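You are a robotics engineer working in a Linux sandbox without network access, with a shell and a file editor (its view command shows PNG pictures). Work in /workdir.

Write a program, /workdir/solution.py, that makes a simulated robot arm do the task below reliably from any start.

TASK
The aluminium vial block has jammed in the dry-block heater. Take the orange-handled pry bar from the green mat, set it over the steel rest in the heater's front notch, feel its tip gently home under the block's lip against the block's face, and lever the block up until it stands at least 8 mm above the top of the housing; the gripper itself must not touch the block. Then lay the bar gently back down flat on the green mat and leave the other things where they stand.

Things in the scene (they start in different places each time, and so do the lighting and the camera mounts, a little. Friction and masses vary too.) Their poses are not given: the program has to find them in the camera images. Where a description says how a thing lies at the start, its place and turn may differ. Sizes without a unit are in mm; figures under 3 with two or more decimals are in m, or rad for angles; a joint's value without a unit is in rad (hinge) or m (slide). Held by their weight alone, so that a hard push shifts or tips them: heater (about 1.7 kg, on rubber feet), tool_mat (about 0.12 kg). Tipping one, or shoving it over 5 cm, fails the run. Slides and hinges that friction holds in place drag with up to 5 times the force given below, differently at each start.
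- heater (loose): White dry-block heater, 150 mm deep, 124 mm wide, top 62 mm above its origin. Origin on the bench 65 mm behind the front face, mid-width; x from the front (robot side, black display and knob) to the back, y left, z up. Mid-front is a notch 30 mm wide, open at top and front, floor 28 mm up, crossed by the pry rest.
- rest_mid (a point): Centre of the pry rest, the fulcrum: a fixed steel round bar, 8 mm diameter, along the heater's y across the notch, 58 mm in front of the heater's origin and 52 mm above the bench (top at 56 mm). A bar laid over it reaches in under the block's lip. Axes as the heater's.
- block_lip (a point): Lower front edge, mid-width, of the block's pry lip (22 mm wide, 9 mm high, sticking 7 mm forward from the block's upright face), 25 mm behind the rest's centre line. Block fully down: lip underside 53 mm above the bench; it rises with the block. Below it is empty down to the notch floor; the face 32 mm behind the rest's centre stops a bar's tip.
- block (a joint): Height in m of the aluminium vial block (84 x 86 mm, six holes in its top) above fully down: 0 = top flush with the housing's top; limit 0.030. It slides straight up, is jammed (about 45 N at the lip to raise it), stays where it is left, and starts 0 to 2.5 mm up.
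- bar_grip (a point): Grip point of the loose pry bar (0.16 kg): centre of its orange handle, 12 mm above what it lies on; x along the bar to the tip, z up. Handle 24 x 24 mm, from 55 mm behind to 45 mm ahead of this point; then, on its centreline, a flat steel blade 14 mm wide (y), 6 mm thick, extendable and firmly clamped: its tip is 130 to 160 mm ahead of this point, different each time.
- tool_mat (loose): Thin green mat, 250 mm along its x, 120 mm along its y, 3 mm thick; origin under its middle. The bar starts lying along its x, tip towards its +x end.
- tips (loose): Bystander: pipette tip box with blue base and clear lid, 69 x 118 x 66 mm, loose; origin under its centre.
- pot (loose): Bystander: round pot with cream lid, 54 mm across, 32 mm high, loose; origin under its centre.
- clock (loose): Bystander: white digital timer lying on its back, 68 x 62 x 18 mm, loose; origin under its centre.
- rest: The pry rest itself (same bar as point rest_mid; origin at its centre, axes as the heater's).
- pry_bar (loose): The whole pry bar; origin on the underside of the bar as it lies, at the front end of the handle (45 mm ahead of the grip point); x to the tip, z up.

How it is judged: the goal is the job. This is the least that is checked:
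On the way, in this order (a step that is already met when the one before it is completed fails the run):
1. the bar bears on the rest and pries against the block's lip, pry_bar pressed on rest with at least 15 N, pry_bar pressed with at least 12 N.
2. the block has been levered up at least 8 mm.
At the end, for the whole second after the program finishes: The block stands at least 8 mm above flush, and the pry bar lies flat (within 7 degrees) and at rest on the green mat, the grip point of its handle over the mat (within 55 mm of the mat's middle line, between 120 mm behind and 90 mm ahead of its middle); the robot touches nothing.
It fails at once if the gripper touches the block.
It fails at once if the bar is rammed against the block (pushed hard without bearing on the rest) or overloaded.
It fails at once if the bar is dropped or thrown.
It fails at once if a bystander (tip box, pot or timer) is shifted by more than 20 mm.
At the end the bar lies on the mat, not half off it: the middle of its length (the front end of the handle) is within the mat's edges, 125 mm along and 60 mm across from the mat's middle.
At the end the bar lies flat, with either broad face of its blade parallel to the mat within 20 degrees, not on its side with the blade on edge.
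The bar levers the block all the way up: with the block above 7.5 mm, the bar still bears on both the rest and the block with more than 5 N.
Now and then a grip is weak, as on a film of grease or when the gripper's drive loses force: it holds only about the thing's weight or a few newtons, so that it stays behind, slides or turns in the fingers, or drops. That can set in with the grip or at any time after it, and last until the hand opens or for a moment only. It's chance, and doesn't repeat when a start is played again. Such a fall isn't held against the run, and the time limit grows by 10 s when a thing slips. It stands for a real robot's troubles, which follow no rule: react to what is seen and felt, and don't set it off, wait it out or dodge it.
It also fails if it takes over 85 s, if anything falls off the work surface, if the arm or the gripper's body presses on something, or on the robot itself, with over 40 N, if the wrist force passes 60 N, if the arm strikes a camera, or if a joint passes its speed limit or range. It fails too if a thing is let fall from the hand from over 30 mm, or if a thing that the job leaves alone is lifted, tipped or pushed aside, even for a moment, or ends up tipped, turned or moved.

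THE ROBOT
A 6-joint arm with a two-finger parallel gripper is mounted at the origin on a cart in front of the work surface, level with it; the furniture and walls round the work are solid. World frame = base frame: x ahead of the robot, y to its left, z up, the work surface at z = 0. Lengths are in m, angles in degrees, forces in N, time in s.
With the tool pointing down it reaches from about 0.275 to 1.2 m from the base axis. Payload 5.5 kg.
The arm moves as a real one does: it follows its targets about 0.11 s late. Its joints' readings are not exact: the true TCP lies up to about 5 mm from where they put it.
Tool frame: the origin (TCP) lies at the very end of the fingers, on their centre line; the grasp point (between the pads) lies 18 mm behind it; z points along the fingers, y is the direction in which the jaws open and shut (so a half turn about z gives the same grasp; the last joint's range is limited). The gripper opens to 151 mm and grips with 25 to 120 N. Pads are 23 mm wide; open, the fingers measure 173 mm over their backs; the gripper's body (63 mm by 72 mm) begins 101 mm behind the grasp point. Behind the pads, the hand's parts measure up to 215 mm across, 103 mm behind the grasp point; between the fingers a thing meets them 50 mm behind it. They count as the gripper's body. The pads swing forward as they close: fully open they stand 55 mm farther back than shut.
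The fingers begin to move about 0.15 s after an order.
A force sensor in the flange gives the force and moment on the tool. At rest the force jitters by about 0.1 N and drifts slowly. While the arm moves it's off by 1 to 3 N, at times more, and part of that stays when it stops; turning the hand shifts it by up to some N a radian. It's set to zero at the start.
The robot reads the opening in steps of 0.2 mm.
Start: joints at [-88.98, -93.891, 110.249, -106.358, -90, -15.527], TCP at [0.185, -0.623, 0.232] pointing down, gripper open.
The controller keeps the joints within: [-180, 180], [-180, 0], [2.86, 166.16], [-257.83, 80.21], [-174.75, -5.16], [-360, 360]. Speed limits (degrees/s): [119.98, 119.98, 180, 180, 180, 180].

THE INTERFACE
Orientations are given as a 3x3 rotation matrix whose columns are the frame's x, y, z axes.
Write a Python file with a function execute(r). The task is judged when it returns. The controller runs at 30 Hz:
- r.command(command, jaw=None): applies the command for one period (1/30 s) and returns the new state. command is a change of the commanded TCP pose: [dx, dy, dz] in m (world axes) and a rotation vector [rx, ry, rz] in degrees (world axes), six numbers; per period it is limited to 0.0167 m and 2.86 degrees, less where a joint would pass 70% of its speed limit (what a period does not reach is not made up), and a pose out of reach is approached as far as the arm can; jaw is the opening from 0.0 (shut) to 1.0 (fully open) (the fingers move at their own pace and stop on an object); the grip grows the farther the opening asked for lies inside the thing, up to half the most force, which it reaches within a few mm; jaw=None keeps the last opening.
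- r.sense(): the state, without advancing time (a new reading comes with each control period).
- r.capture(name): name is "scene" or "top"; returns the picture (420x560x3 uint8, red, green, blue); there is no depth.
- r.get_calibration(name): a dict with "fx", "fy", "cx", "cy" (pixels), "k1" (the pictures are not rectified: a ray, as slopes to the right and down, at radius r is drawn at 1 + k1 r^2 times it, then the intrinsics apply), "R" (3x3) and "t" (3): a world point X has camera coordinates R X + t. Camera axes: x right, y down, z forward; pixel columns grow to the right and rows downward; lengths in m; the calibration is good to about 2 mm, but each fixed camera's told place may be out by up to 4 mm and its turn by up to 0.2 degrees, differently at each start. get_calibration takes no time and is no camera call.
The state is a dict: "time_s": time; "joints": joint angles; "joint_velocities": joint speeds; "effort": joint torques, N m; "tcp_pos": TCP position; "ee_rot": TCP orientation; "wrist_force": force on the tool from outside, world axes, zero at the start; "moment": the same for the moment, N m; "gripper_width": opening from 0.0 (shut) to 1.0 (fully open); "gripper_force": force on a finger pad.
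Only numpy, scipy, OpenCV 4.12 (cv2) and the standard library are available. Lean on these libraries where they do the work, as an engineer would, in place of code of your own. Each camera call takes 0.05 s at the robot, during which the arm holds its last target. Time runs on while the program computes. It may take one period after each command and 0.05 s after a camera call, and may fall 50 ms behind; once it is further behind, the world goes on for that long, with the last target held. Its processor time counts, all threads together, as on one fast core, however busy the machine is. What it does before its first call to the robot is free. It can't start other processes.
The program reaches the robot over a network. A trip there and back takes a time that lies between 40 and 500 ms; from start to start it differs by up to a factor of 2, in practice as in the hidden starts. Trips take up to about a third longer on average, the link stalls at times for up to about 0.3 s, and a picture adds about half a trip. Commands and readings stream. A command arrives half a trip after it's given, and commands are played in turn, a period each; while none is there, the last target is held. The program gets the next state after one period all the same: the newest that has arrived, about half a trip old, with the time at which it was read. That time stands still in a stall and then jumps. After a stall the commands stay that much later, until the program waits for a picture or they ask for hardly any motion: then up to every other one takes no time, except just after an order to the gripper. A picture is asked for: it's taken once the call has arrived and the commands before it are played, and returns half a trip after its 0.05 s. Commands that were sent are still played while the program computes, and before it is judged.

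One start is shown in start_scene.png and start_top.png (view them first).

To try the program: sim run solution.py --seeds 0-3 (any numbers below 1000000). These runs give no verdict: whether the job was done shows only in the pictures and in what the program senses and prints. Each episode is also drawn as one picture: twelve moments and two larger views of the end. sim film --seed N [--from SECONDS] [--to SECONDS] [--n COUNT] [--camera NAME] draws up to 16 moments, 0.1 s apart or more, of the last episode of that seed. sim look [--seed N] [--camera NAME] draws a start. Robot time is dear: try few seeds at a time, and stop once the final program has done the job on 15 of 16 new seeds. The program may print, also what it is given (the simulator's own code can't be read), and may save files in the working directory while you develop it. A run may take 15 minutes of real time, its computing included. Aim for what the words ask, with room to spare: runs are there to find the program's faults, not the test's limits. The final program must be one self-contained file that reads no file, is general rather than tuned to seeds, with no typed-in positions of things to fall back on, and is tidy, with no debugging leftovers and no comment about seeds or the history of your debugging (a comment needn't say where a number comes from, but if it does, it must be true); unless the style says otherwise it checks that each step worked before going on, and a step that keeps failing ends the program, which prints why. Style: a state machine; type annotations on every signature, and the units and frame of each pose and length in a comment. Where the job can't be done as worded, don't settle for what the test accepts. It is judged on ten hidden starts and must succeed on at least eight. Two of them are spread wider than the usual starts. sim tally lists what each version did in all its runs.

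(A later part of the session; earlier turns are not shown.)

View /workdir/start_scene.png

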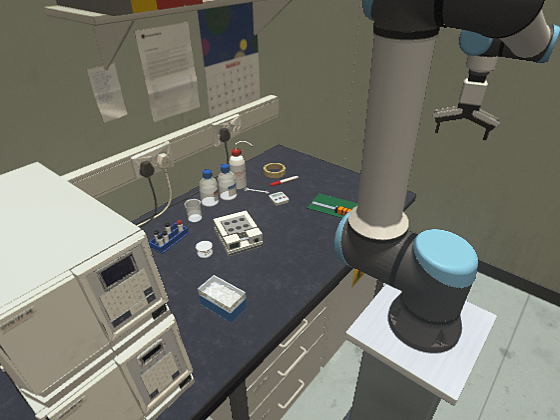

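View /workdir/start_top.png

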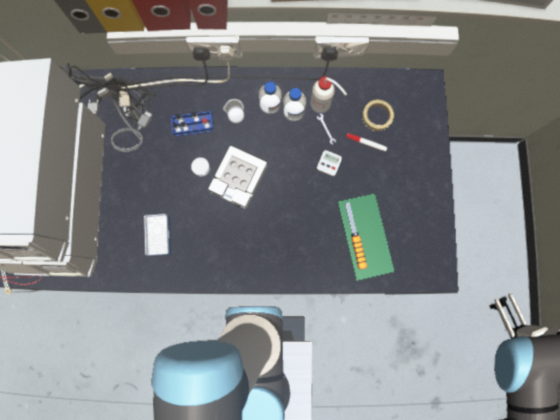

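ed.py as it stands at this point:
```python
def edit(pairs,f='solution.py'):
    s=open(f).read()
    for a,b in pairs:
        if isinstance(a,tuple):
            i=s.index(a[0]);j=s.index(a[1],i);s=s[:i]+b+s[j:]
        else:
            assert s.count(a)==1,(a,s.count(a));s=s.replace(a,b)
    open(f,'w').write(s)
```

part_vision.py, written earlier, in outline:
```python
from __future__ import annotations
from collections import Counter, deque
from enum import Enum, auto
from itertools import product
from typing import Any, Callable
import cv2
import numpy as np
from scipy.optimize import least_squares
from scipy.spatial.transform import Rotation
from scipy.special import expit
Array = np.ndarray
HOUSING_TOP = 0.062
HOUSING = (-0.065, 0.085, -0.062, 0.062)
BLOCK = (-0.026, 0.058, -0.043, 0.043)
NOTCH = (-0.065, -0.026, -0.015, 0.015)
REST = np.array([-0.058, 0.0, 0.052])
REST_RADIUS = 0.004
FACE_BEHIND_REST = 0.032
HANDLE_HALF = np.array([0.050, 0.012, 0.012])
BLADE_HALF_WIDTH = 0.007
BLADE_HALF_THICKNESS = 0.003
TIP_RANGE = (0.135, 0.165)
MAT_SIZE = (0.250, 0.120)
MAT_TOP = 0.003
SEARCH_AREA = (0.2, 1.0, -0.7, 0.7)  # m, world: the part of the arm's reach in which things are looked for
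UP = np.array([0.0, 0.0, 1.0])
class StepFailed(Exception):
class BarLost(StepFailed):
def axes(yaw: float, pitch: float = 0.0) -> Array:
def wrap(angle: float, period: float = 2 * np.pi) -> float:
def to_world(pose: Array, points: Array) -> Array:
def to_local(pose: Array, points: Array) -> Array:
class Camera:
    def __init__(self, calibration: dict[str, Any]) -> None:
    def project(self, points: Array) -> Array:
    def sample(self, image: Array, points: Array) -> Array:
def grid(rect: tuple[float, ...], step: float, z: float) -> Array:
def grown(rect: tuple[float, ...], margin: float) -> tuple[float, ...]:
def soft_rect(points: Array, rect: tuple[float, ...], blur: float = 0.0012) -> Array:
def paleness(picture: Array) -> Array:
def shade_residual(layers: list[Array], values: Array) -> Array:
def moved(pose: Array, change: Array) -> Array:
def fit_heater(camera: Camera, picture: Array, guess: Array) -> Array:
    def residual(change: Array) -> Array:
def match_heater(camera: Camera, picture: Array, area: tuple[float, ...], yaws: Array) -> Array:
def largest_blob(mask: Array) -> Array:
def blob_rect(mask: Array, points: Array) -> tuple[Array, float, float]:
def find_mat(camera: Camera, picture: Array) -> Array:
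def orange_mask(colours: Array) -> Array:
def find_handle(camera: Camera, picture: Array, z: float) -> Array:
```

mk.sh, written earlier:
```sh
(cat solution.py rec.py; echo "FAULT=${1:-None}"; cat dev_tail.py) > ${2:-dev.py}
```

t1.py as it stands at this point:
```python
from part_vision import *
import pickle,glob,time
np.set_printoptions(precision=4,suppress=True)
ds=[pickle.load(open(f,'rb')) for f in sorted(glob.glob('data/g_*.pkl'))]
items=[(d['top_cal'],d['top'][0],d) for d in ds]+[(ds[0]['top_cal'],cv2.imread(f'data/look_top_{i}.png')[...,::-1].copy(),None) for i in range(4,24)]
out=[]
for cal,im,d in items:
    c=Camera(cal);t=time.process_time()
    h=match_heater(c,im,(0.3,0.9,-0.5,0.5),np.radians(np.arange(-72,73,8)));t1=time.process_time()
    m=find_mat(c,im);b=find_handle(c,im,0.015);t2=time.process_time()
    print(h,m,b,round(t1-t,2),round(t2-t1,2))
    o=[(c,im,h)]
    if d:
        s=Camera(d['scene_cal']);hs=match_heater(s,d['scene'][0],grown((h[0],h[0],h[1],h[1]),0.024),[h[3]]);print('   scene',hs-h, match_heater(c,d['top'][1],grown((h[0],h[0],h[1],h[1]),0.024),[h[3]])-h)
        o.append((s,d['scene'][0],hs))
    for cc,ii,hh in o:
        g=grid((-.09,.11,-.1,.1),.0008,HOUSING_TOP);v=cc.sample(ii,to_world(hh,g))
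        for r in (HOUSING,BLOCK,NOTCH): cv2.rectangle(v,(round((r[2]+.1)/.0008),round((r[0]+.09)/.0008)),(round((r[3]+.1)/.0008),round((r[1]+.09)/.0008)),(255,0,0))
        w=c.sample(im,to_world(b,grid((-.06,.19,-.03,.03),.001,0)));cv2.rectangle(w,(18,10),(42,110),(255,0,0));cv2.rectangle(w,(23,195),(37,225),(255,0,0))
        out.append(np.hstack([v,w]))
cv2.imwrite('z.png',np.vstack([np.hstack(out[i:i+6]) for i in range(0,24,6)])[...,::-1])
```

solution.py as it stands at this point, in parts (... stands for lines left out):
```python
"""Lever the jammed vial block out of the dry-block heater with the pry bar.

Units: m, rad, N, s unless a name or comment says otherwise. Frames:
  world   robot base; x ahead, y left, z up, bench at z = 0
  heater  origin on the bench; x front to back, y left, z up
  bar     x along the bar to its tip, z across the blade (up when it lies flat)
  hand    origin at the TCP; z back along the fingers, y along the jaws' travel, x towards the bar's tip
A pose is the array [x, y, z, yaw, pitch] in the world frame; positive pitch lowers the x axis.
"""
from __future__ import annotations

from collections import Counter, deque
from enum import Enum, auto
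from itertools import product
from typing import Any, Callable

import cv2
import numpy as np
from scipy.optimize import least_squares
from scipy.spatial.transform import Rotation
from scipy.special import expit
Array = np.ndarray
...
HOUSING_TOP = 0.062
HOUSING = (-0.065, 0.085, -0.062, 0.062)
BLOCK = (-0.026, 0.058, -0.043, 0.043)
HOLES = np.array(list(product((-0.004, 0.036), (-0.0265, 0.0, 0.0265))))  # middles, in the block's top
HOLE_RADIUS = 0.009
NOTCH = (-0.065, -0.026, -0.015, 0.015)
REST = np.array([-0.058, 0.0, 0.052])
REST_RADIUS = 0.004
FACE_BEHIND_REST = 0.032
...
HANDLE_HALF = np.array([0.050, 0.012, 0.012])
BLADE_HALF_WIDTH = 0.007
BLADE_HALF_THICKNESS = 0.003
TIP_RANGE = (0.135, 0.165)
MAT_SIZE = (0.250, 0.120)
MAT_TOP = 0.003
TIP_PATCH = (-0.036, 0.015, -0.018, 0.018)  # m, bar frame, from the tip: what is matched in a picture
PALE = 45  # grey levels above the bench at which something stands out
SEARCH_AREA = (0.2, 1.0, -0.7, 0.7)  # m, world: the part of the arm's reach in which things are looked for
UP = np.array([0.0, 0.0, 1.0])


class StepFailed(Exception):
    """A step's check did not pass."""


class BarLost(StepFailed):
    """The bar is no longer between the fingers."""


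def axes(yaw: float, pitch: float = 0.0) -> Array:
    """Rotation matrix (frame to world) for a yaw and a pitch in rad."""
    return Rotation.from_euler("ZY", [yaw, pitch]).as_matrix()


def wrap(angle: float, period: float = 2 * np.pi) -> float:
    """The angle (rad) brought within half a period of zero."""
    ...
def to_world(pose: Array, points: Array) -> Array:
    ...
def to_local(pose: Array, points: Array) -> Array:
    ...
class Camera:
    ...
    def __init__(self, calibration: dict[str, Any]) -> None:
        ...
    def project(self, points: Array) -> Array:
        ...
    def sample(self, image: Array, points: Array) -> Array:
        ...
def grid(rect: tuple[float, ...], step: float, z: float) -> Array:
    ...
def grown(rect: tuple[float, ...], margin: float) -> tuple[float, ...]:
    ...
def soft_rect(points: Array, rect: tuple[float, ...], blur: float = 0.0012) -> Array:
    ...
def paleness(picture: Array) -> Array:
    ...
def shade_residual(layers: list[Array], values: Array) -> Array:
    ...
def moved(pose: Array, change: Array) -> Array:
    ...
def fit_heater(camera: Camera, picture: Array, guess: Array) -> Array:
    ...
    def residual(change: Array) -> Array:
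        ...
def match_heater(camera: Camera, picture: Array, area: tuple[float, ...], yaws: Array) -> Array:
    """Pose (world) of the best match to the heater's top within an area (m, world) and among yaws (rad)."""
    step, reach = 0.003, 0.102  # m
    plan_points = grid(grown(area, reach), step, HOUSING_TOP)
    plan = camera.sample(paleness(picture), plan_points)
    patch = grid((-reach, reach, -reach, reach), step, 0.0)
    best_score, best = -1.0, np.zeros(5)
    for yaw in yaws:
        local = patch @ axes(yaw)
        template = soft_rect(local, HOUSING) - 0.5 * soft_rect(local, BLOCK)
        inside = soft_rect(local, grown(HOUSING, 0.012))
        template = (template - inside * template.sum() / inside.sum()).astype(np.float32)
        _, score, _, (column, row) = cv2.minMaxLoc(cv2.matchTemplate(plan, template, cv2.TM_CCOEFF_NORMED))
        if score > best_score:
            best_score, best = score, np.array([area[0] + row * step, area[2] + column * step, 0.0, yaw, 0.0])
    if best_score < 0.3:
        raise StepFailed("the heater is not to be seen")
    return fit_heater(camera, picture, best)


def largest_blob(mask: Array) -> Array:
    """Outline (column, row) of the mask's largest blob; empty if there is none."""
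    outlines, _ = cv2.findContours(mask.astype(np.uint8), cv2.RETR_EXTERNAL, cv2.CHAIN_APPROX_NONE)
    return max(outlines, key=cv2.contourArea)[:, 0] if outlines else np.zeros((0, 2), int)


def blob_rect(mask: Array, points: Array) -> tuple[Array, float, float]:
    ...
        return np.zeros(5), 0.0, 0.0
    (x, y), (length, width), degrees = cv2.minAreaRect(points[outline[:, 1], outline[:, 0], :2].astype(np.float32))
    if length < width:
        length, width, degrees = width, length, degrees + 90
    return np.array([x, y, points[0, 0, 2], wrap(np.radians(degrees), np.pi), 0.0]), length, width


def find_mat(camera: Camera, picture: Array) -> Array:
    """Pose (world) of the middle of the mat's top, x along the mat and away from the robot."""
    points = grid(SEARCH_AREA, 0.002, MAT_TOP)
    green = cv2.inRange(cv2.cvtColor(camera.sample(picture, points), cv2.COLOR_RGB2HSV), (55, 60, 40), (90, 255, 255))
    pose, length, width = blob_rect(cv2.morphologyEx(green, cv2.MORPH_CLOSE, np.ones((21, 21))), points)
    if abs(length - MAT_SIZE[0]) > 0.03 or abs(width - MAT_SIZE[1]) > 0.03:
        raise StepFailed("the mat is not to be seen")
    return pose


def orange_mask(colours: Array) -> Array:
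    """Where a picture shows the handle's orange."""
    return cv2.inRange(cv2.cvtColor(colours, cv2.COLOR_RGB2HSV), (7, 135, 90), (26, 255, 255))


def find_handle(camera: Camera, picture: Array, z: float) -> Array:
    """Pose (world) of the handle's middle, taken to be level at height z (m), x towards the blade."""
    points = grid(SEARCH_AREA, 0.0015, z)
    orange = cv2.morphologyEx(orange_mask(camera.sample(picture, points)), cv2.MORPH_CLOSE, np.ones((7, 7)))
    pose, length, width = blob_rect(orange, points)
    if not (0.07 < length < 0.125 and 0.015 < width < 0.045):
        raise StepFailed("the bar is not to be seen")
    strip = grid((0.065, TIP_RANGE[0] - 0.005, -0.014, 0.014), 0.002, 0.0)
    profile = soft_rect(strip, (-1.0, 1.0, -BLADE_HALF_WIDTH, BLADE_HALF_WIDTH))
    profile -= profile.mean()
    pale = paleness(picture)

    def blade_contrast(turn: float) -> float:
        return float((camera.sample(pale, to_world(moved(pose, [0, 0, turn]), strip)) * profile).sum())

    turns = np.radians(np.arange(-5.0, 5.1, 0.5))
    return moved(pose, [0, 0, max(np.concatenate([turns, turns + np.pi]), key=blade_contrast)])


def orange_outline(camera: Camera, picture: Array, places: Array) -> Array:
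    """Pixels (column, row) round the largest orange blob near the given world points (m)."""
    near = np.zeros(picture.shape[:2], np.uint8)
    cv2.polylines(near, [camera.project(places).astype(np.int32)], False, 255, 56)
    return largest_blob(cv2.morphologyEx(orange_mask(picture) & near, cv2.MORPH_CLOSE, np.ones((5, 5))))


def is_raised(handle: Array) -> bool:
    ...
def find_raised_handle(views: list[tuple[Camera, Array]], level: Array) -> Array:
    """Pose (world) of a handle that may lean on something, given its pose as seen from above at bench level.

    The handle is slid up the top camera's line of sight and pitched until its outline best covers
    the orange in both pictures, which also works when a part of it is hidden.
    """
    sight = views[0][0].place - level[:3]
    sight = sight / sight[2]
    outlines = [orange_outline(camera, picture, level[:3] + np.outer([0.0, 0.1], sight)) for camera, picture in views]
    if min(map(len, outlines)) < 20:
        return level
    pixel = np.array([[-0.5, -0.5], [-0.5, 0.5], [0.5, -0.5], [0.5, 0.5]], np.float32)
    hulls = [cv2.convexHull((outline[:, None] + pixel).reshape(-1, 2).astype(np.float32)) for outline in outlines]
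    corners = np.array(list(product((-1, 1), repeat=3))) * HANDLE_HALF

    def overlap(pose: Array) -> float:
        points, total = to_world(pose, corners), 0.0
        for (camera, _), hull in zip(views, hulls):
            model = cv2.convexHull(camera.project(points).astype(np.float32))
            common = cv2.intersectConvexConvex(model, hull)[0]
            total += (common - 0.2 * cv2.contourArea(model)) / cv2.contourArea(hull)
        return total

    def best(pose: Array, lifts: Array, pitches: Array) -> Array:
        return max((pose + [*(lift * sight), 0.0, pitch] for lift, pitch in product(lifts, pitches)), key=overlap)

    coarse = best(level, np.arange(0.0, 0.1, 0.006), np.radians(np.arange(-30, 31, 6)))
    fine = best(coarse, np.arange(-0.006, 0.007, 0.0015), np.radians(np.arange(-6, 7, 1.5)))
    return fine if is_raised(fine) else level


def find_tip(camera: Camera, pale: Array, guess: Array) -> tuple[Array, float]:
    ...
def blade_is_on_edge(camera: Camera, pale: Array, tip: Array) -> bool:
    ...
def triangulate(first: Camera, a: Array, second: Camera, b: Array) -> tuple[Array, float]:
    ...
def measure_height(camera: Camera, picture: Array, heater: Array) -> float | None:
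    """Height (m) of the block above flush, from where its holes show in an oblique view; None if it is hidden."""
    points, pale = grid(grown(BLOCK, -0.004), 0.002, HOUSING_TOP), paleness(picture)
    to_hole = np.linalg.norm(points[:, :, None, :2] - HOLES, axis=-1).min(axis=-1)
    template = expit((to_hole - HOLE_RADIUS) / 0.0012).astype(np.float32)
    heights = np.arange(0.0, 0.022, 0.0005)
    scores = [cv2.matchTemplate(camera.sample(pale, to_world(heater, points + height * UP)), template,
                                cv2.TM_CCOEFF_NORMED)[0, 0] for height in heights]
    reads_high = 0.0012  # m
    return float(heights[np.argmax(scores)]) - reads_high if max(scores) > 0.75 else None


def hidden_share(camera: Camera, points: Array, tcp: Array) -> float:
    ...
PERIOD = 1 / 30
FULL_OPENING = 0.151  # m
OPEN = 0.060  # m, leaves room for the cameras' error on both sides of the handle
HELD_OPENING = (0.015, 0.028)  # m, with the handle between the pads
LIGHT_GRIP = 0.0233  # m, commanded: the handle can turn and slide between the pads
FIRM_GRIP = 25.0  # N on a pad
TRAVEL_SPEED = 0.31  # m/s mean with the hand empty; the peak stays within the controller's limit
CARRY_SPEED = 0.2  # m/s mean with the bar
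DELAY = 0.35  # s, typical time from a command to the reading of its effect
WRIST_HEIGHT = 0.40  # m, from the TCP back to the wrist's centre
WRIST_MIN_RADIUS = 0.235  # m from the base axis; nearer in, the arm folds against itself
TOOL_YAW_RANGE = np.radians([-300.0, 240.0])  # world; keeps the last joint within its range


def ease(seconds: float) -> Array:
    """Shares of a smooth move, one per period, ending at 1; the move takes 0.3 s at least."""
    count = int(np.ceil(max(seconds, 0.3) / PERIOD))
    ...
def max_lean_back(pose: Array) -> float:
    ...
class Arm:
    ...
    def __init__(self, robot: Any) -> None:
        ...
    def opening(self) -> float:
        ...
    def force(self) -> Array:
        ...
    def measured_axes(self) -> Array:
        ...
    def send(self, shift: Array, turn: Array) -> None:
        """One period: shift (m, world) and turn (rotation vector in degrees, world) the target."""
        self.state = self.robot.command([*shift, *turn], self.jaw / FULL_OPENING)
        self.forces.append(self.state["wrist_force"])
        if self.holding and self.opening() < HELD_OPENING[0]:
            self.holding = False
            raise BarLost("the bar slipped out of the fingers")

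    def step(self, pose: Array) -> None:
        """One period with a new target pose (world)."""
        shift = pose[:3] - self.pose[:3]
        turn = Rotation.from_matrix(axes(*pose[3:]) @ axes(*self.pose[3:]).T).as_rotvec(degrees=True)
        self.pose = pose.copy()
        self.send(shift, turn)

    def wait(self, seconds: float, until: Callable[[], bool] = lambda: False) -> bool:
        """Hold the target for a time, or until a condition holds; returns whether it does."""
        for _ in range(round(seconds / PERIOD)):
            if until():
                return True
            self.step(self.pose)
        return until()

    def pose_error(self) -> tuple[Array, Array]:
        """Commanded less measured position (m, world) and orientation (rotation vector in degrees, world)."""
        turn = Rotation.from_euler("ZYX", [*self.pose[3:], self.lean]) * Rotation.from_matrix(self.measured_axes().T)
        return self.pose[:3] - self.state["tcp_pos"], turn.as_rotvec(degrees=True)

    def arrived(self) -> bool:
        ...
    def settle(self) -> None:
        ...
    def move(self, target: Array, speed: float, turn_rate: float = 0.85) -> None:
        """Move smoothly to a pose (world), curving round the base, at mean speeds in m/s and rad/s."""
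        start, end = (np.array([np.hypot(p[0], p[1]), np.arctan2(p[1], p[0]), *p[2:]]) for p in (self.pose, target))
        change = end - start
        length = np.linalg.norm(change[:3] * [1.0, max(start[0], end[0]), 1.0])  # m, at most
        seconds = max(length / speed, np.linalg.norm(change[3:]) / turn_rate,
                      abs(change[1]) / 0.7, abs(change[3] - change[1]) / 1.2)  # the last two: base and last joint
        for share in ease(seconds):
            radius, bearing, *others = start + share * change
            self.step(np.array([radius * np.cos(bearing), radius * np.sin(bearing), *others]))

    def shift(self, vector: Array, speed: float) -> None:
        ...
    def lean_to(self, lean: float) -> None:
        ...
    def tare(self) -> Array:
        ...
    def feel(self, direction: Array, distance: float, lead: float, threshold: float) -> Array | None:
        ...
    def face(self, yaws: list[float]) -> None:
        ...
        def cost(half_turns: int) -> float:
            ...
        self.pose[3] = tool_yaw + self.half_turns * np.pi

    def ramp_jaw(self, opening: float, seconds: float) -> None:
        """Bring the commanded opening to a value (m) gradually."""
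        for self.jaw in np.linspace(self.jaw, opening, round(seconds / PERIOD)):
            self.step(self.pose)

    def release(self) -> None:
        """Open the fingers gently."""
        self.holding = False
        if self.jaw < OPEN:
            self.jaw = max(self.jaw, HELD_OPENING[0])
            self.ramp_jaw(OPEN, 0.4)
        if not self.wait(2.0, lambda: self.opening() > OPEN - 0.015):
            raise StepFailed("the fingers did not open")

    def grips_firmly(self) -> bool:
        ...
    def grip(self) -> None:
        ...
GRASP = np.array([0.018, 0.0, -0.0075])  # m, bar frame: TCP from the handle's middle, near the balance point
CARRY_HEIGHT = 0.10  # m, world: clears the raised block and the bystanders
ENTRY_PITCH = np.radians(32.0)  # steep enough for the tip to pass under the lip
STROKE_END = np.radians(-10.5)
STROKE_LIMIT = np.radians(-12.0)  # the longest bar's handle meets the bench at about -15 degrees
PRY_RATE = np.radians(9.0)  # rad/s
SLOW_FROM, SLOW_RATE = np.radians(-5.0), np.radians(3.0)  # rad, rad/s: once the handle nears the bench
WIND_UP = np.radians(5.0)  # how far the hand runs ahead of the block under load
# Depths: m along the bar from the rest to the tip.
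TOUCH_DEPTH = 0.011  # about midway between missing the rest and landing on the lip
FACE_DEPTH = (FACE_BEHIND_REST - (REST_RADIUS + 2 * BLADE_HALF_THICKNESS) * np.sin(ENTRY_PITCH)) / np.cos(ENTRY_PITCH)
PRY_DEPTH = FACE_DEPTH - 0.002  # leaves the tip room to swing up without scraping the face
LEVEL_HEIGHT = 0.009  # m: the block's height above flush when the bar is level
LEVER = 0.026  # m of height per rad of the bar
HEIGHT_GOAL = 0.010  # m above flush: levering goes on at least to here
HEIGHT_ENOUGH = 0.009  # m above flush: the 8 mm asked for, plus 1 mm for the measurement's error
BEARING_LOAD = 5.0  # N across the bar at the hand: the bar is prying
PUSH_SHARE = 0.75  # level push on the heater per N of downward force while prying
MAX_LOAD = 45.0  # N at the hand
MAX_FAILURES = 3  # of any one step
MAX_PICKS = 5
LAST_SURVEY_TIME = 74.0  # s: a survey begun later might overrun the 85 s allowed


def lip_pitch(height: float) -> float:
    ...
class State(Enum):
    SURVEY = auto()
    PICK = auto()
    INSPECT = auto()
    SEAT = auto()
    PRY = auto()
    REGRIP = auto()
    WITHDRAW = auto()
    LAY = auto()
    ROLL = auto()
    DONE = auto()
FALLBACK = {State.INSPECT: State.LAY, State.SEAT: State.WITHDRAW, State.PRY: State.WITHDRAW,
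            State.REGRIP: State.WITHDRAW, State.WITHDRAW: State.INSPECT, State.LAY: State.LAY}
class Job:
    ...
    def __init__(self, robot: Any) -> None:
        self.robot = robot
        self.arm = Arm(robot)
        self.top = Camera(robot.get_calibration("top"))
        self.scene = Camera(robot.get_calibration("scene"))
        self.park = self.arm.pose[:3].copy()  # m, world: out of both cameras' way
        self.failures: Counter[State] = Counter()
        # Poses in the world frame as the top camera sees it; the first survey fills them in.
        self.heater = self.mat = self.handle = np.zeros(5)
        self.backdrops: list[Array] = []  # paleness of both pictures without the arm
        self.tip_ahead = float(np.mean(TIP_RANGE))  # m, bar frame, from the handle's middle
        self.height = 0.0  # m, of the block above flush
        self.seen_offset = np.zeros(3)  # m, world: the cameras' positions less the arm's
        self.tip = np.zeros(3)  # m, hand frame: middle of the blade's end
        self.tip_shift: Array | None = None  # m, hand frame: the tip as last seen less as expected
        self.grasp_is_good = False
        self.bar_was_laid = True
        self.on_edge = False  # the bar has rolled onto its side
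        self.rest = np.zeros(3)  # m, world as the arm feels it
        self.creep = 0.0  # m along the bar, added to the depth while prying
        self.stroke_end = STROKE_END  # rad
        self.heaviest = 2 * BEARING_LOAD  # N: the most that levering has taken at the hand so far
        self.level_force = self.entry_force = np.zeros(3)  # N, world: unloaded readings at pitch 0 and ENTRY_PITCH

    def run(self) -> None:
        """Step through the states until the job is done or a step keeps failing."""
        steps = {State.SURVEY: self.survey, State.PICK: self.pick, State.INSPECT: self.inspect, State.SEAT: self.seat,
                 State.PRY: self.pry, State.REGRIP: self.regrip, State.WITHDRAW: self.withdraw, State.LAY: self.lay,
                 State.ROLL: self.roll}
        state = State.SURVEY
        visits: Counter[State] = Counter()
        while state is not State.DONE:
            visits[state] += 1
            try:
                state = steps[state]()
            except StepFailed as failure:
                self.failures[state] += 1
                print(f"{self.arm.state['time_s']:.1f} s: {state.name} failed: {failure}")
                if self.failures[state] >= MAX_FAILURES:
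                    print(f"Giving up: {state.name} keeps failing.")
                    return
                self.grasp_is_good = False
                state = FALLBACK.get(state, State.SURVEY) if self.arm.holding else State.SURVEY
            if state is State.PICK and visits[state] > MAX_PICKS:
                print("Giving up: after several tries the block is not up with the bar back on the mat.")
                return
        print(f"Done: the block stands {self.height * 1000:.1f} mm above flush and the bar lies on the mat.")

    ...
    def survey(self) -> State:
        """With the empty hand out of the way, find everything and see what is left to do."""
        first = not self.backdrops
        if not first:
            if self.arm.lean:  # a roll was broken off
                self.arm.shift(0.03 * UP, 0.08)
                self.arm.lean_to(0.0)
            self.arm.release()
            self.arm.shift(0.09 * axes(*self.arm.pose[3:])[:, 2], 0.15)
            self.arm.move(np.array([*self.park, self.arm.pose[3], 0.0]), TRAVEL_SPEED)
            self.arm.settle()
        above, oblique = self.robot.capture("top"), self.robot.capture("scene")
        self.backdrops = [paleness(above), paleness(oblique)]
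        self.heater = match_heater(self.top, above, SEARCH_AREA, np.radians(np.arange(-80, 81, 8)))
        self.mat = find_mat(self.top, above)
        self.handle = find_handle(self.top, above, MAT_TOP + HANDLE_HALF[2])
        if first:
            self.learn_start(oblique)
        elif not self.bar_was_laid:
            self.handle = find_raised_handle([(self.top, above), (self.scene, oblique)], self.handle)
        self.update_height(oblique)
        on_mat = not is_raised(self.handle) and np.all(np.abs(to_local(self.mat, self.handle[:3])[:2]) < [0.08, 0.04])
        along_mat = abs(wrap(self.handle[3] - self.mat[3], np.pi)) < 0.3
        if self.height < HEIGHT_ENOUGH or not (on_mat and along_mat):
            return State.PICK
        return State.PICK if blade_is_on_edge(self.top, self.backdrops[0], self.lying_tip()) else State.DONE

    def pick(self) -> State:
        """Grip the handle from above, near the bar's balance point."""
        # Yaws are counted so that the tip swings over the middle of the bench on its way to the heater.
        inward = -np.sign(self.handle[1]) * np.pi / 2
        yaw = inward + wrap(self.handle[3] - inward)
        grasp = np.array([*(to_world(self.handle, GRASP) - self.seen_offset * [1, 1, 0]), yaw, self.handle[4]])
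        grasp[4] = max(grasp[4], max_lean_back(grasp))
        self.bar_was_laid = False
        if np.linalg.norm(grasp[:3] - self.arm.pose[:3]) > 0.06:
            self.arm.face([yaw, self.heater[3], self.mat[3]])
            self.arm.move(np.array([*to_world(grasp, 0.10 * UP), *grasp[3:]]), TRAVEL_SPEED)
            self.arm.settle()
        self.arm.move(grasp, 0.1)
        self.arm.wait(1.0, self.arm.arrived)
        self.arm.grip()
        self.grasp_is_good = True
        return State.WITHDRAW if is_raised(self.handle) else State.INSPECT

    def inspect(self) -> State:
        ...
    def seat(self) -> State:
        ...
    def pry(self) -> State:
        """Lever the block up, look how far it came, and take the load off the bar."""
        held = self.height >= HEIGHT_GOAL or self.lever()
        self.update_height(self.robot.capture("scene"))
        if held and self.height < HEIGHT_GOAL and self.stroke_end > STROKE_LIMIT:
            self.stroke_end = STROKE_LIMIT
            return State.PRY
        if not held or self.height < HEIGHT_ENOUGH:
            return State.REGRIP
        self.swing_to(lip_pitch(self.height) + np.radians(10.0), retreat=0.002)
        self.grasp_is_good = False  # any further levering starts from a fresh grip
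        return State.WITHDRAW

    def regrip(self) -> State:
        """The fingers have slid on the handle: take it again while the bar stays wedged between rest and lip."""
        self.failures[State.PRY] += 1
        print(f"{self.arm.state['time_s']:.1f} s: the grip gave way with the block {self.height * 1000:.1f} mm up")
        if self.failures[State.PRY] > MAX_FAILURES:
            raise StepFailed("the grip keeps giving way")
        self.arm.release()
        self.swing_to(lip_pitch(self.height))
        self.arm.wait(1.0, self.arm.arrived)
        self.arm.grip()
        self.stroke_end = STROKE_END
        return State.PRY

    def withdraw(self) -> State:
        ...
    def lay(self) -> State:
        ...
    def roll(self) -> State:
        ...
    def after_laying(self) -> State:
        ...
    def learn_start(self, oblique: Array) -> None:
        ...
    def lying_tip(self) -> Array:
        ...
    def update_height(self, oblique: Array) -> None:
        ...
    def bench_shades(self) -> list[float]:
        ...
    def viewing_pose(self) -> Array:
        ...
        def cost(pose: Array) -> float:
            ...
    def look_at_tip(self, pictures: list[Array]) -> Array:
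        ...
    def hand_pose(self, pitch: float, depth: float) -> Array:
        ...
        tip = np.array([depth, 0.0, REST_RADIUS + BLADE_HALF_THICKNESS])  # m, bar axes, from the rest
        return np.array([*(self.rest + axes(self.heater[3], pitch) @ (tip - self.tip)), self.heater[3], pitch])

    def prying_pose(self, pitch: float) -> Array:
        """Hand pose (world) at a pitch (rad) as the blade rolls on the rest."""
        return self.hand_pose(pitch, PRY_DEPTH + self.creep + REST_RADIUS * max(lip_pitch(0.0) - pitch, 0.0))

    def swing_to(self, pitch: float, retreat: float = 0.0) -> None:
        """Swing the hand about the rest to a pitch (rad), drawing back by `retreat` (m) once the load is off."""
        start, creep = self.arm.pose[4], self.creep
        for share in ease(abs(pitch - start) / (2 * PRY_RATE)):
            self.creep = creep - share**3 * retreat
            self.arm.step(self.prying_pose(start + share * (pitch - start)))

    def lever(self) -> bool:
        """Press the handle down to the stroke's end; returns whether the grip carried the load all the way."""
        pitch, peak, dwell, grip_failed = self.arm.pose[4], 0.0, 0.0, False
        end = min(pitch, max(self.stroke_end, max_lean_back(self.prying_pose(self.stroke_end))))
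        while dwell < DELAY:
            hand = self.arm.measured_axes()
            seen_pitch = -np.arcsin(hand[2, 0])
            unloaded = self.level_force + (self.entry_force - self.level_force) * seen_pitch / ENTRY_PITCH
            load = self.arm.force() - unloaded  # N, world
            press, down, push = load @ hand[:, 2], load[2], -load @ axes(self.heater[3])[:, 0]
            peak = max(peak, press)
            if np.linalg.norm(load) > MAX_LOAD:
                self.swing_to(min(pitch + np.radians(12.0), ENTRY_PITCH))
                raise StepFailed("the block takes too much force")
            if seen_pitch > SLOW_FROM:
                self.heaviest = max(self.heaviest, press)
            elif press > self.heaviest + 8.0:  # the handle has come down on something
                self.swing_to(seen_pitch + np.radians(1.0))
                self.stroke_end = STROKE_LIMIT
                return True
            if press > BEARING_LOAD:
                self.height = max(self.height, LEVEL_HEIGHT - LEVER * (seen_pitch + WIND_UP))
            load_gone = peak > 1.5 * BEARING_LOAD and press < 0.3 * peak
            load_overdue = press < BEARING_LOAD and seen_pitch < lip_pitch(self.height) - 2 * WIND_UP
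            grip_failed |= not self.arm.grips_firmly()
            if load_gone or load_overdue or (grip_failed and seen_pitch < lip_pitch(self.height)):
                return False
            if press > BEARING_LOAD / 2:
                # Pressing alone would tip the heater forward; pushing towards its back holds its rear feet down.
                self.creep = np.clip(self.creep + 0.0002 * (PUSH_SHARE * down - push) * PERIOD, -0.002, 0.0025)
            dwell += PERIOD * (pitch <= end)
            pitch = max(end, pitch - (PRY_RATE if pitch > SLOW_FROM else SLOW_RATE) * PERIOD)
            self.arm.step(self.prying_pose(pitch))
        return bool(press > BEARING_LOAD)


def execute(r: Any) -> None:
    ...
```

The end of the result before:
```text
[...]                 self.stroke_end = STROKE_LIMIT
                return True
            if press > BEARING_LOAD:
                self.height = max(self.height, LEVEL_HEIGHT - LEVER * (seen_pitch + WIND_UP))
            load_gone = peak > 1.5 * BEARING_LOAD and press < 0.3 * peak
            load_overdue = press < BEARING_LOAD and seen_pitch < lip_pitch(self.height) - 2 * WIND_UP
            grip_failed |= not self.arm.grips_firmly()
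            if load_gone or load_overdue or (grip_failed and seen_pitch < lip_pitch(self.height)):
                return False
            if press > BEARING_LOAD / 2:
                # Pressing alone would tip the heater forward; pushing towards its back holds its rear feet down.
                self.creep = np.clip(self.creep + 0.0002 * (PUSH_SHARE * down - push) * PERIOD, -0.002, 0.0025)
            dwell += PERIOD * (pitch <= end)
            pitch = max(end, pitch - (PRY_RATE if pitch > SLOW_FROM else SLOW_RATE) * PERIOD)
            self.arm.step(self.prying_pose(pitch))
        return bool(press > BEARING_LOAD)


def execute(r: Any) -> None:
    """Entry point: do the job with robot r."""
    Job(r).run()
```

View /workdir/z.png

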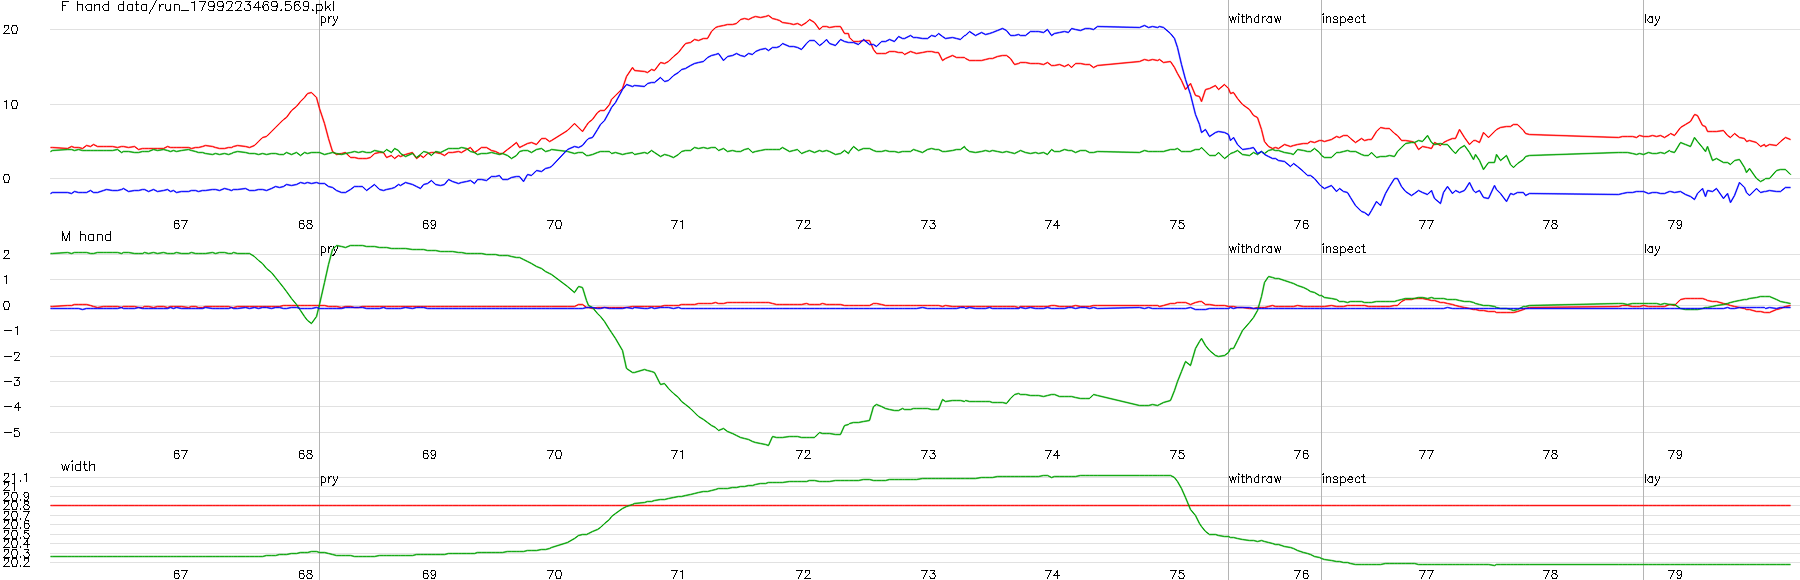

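```bash
cd /workdir; python3 - <<'E'
from ed import edit
edit([
("PUSH_SHARE = 0.75","PUSH_SHARE = 0.65"),
('''class BarLost(StepFailed):
    """The bar is no longer between the fingers."""


''',""),
("raise BarLost(","raise StepFailed("),
(("def largest_blob","def find_mat"),'''def blobs(mask: Array) -> list[Array]:
    """Outlines (column, row) of the mask's blobs, specks left out."""
    outlines, _ = cv2.findContours(mask, cv2.RETR_EXTERNAL, cv2.CHAIN_APPROX_NONE)
    return [outline[:, 0] for outline in outlines if len(outline) >= 20]


def find_rect(mask: Array, points: Array, size: tuple[float, float], name: str) -> Array:
    """Pose (world, x along the long side) of the blob nearest a length and width (m) in a mask over grid points."""
    best_misfit, best = 0.03, None  # m
    for outline in blobs(mask):
        corners = points[outline[:, 1], outline[:, 0], :2].astype(np.float32)
        (x, y), (length, width), degrees = cv2.minAreaRect(corners)
        if length < width:
            length, width, degrees = width, length, degrees + 90
        misfit = max(abs(length - size[0]), abs(width - size[1]))
        if misfit < best_misfit:
            best_misfit, best = misfit, np.array([x, y, points[0, 0, 2], wrap(np.radians(degrees), np.pi), 0.0])
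    if best is None:
        raise StepFailed(f"the {name} is not to be seen")
    return best


'''),
(("    pose, length, width = blob_rect(cv2.morph","\n\ndef orange_mask"),'''    return find_rect(cv2.morphologyEx(green, cv2.MORPH_CLOSE, np.ones((21, 21))), points, MAT_SIZE, "mat")
'''),
(("    pose, length, width = blob_rect(orange","    strip = "),'''    pose = find_rect(orange, points, (2 * HANDLE_HALF[0], 2 * HANDLE_HALF[1]), "bar")
'''),
("    return largest_blob(cv2.morphologyEx(orange_mask(picture) & near, cv2.MORPH_CLOSE, np.ones((5, 5))))","    orange = cv2.morphologyEx(orange_mask(picture) & near, cv2.MORPH_CLOSE, np.ones((5, 5)))\n    return max(blobs(orange), key=cv2.contourArea, default=np.zeros((0, 2)))"),
("near the given world points (m).\"\"\"","near the given world points (m); may be empty.\"\"\""),
("if min(map(len, outlines)) < 20:","if not all(map(len, outlines)):"),
(("    def wait(self","    def pose_error"),'''    def wait(self, seconds: float, until: Callable[[], bool] | None = None) -> bool:
        """Hold the target for a time, or until a condition holds; returns whether the condition came to hold."""
        for _ in range(round(seconds / PERIOD)):
            if until is not None and until():
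                return True
            self.step(self.pose)
        return False

'''),
("        for self.jaw in np.linspace(self.jaw, opening, round(seconds / PERIOD)):\n","        for jaw in np.linspace(self.jaw, opening, round(seconds / PERIOD)):\n            self.jaw = jaw\n"),
("lambda: self.opening() > OPEN - 0.015","self.is_open"),
("    def release(self)",'''    def is_open(self) -> bool:
        """Whether the fingers stand well clear of the handle."""
        return self.opening() > OPEN - 0.015

    def release(self)'''),
("nearer in, the arm folds against itself","keeps the folded arm clear of itself"),
("reads_high = 0.0012  # m","reads_high = 0.0012  # m: the holes show about this much higher than they are"),
(("    def swing_to","    def lever"),'''    def swing_to(self, pitch: float, creep: float) -> None:
        """Swing the hand about the rest to a pitch (rad), ending with `creep` (m), which sets in late in the swing."""
        first_pitch, first_creep = self.arm.pose[4], self.creep
        for share in ease(abs(pitch - first_pitch) / (2 * PRY_RATE)):
            self.creep = first_creep + share**3 * (creep - first_creep)
            self.arm.step(self.prying_pose(first_pitch + share * (pitch - first_pitch)))

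'''),
("retreat=0.002)","creep=-0.002)"),
("self.swing_to(lip_pitch(self.height))","self.swing_to(lip_pitch(self.height), creep=0.0)"),
("ENTRY_PITCH))\n                raise","ENTRY_PITCH), creep=-0.002)\n                raise"),
("np.radians(1.0))\n","np.radians(1.0), self.creep)\n"),
("        first = not self.backdrops\n        if not first:\n","        if self.started:\n"),
("        if first:\n            self.learn_start(oblique)\n","        if not self.started:\n            self.learn_start(oblique)\n            self.started = True\n"),
("        self.grasp_is_good = False\n        self.bar_was_laid = True\n","        self.started = False  # the first survey is done\n        self.grasp_is_good = False  # nothing has disturbed the bar in the fingers since it was gripped\n        self.bar_was_laid = True  # the bar was put down, not lost\n"),
('''        for share in ease(seconds):''','''        for share in ease(seconds):'''),
("A pose is the array [x, y, z, yaw, pitch] in the world frame; positive pitch lowers the x axis.\n",'''A pose is the array [x, y, z, yaw, pitch] in the world frame; positive pitch lowers the x axis.

The states run SURVEY, PICK, INSPECT, SEAT, PRY, WITHDRAW, INSPECT, LAY, SURVEY. A bar that shifts in
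the fingers is laid down and picked again, one that is lost is looked for by a new SURVEY, one that
slips while levering is taken again where it is (REGRIP), and one on its side is turned over (ROLL).
'''),
])
E
awk 'length>120' solution.py; python3 -m pyflakes solution.py 2>&1 | head; sed -i 's/from part_vision/from solution/' t1.py; python3 t1.py | head -6
sh mk.sh "('pry',1,3.0,24.8,99)" fb.py; sim run fb.py --seeds 13-13; sh mk.sh "('pry',1,0.5,24.8,99)" fc.py; sim run fc.py --seeds 17-17
```

```text
[ 0.6774 -0.0174  0.     -0.3196  0.    ] [0.5041 0.3444 0.003  0.1974 0.    ] [0.4911 0.3614 0.015  3.1315 0.    ] 0.1 0.09
   scene [ 0.0041  0.0026  0.     -0.0038  0.    ] [ 0.0002 -0.0001  0.      0.0004  0.    ]
[0.668  0.0505 0.     0.1356 0.    ] [ 0.5323 -0.3236  0.003   0.2368  0.    ] [ 0.4873 -0.3165  0.015   0.1651  0.    ] 0.1 0.08
   scene [0.0007 0.0011 0.     0.0014 0.    ] [0.0001 0.     0.     0.0001 0.    ]
[ 0.5874 -0.1171  0.     -0.6585  0.    ] [0.5083 0.2159 0.003  0.2783 0.    ] [0.5295 0.2385 0.015  3.4558 0.    ] 0.09 0.06
   scene [-0.0093  0.0111  0.     -0.0029  0.    ] [ 0.     -0.0001  0.      0.      0.    ]
seed 13: ran (49.79 s, 0.54 s of it while the program computed)
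  peaks (forces smoothed over 0.04 s; joint_speed as a share of its limit): {'wrist_N': 22.95, 'joint_speed': 0.43}
  printed:
    0.0 survey
       height 0.00030000000000000014
        [0.7007 0.094  0.     0.1578 0.    ] [ 0.5594  0.2785  0.003  -0.2965  0.    ] [ 0.5718  0.2935  0.015  -0.1353  0.    ]
    1.0 pick
    7.8 inspect
       height 0.00030000000000000014
       tip err [ 1.6601  5.4297 -1.1865] at [0.3842 0.1364 0.1    0.1578 0.    ] L 0.13949999999999999 edge False
    11.5 seat
       rest err [-0.5405 -0.     -3.8722]
    22.1 pry
    25.1 FAULT
       lever False 0.0048604989057106935 creep 0.001593966383409535
       height 0.005300000000000001
    26.4 regrip
    25.8 s: the grip gave way with the block 5.3 mm up
    29.3 pry
       lever True 0.011440075706776244 creep 0.0013222055877911566
       height 0.013300000000000001
    34.1 withdraw
    34.8 inspect
       height 0.013300000000000001
       tip err [1.3602 5.093  1.0362] at [0.3842 0.1364 0.1    0.1579 0.    ] L 0.13949999999999999 edge False
    37.6 lay
    42.5 survey
       height 0.013300000000000001
        [0.7006 0.0939 0.     0.1578 0.    ] [ 0.5604  0.2785  0.003  -0.2971  0.    ] [ 0.5146  0.2936  0.015  -0.2845  0.    ]
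    Done: the block stands 13.3 mm above flush and the bar lies on the mat.
    /workdir/data/run_1799223579.347.pkl
seed 13 drawn, picture: /workdir/pics/film_28_13.png
1 run
seed 17: ran (47.83 s, 0.62 s of it while the program computed)
  peaks (forces smoothed over 0.04 s; joint_speed as a share of its limit): {'wrist_N': 19.03, 'joint_speed': 0.5}
  printed:
    0.0 survey
       height 0.0008000000000000001
        [ 0.6887  0.0478  0.     -0.1589  0.    ] [ 0.5311 -0.2643  0.003   0.0928  0.    ] [ 0.5179 -0.2413  0.015   3.339   0.    ]
    0.9 pick
    5.6 inspect
       height 0.0008000000000000001
       tip err [-8.25  3.   -0.  ] at [ 0.3812  0.1242  0.1    -0.1589  0.    ] L 0.14475 edge False
    11.9 seat
       rest err [-0.825   0.      1.2884]
    20.8 pry
    21.3 FAULT
       lever False 0.0008000000000000001 creep 0.0
       height 0.0008000000000000001
    24.3 regrip
    23.9 s: the grip gave way with the block 0.8 mm up
    27.3 pry
       lever True 0.011295488964168302 creep 1.5294241697240767e-05
       height 0.0123
    33.3 withdraw
    34.0 inspect
       height 0.0123
       tip err [-8.1749  3.1092 -0.8483] at [ 0.3812  0.1242  0.1    -0.1589  0.    ] L 0.14475 edge False
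    36.5 lay
    42.7 survey
       height 0.0123
        [ 0.6886  0.0477  0.     -0.159   0.    ] [ 0.5315 -0.2647  0.003   0.0907  0.    ] [ 0.4831 -0.2672  0.015   0.0902  0.    ]
    Done: the block stands 12.3 mm above flush and the bar lies on the mat.
    /workdir/data/run_1799223619.648.pkl
seed 17 drawn, picture: /workdir/pics/film_29_17.png
1 run
```

```bash
cd /workdir; python3 - <<'E'
from ed import edit
edit([("        self.arm.grip()\n        self.stroke_end = STROKE_END\n","        self.arm.grip()\n        self.stroke_end = STROKE_END + np.radians(2.0)  # the wedged bar hangs a little lower than the hand takes it\n")])
E
awk 'length>120' solution.py; sim run solution.py --seeds 100-107
```

```text
seed 100: ran (46.91 s, 0.42 s of it while the program computed)
  peaks (forces smoothed over 0.04 s; joint_speed as a share of its limit): {'wrist_N': 16.7, 'joint_speed': 0.51}
  printed:
    Done: the block stands 12.3 mm above flush and the bar lies on the mat.
seed 101: ran (44.39 s, 0.47 s of it while the program computed)
  peaks (forces smoothed over 0.04 s; joint_speed as a share of its limit): {'wrist_N': 18.57, 'joint_speed': 0.48}
  printed:
    Done: the block stands 11.8 mm above flush and the bar lies on the mat.
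seed 102: ran (43.64 s, 0.43 s of it while the program computed)
  peaks (forces smoothed over 0.04 s; joint_speed as a share of its limit): {'wrist_N': 15.23, 'joint_speed': 0.44}
  printed:
    Done: the block stands 11.8 mm above flush and the bar lies on the mat.
seed 103: ran (42.72 s, 0.41 s of it while the program computed)
  peaks (forces smoothed over 0.04 s; joint_speed as a share of its limit): {'wrist_N': 25.67, 'joint_speed': 0.49}
  printed:
    Done: the block stands 12.8 mm above flush and the bar lies on the mat.
seed 104: ran (56.58 s, 0.4 s of it while the program computed)
  peaks (forces smoothed over 0.04 s; joint_speed as a share of its limit): {'wrist_N': 18.49, 'joint_speed': 0.45}
  printed:
    9.2 s: INSPECT failed: the grip is weak or the bar has shifted in it
    Done: the block stands 11.3 mm above flush and the bar lies on the mat.
seed 105: ran (46.99 s, 0.43 s of it while the program computed)
  peaks (forces smoothed over 0.04 s; joint_speed as a share of its limit): {'wrist_N': 13.92, 'joint_speed': 0.45}
  printed:
    Done: the block stands 10.8 mm above flush and the bar lies on the mat.
seed 106: ran (45.61 s, 0.43 s of it while the program computed)
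  peaks (forces smoothed over 0.04 s; joint_speed as a share of its limit): {'wrist_N': 19.03, 'joint_speed': 0.5}
  printed:
    Done: the block stands 12.3 mm above flush and the bar lies on the mat.
seed 107: ran (48.4 s, 0.42 s of it while the program computed)
  peaks (forces smoothed over 0.04 s; joint_speed as a share of its limit): {'wrist_N': 19.12, 'joint_speed': 0.49}
  printed:
    Done: the block stands 12.3 mm above flush and the bar lies on the mat.
seed 100 drawn, picture: /workdir/pics/film_37_100.png
seed 101 drawn, picture: /workdir/pics/film_37_101.png
seed 102 drawn, picture: /workdir/pics/film_37_102.png
seed 103 drawn, picture: /workdir/pics/film_37_103.png
seed 104 drawn, picture: /workdir/pics/film_37_104.png
seed 105 drawn, picture: /workdir/pics/film_37_105.png
seed 106 drawn, picture: /workdir/pics/film_37_106.png
seed 107 drawn, picture: /workdir/pics/film_37_107.png
8 run
```

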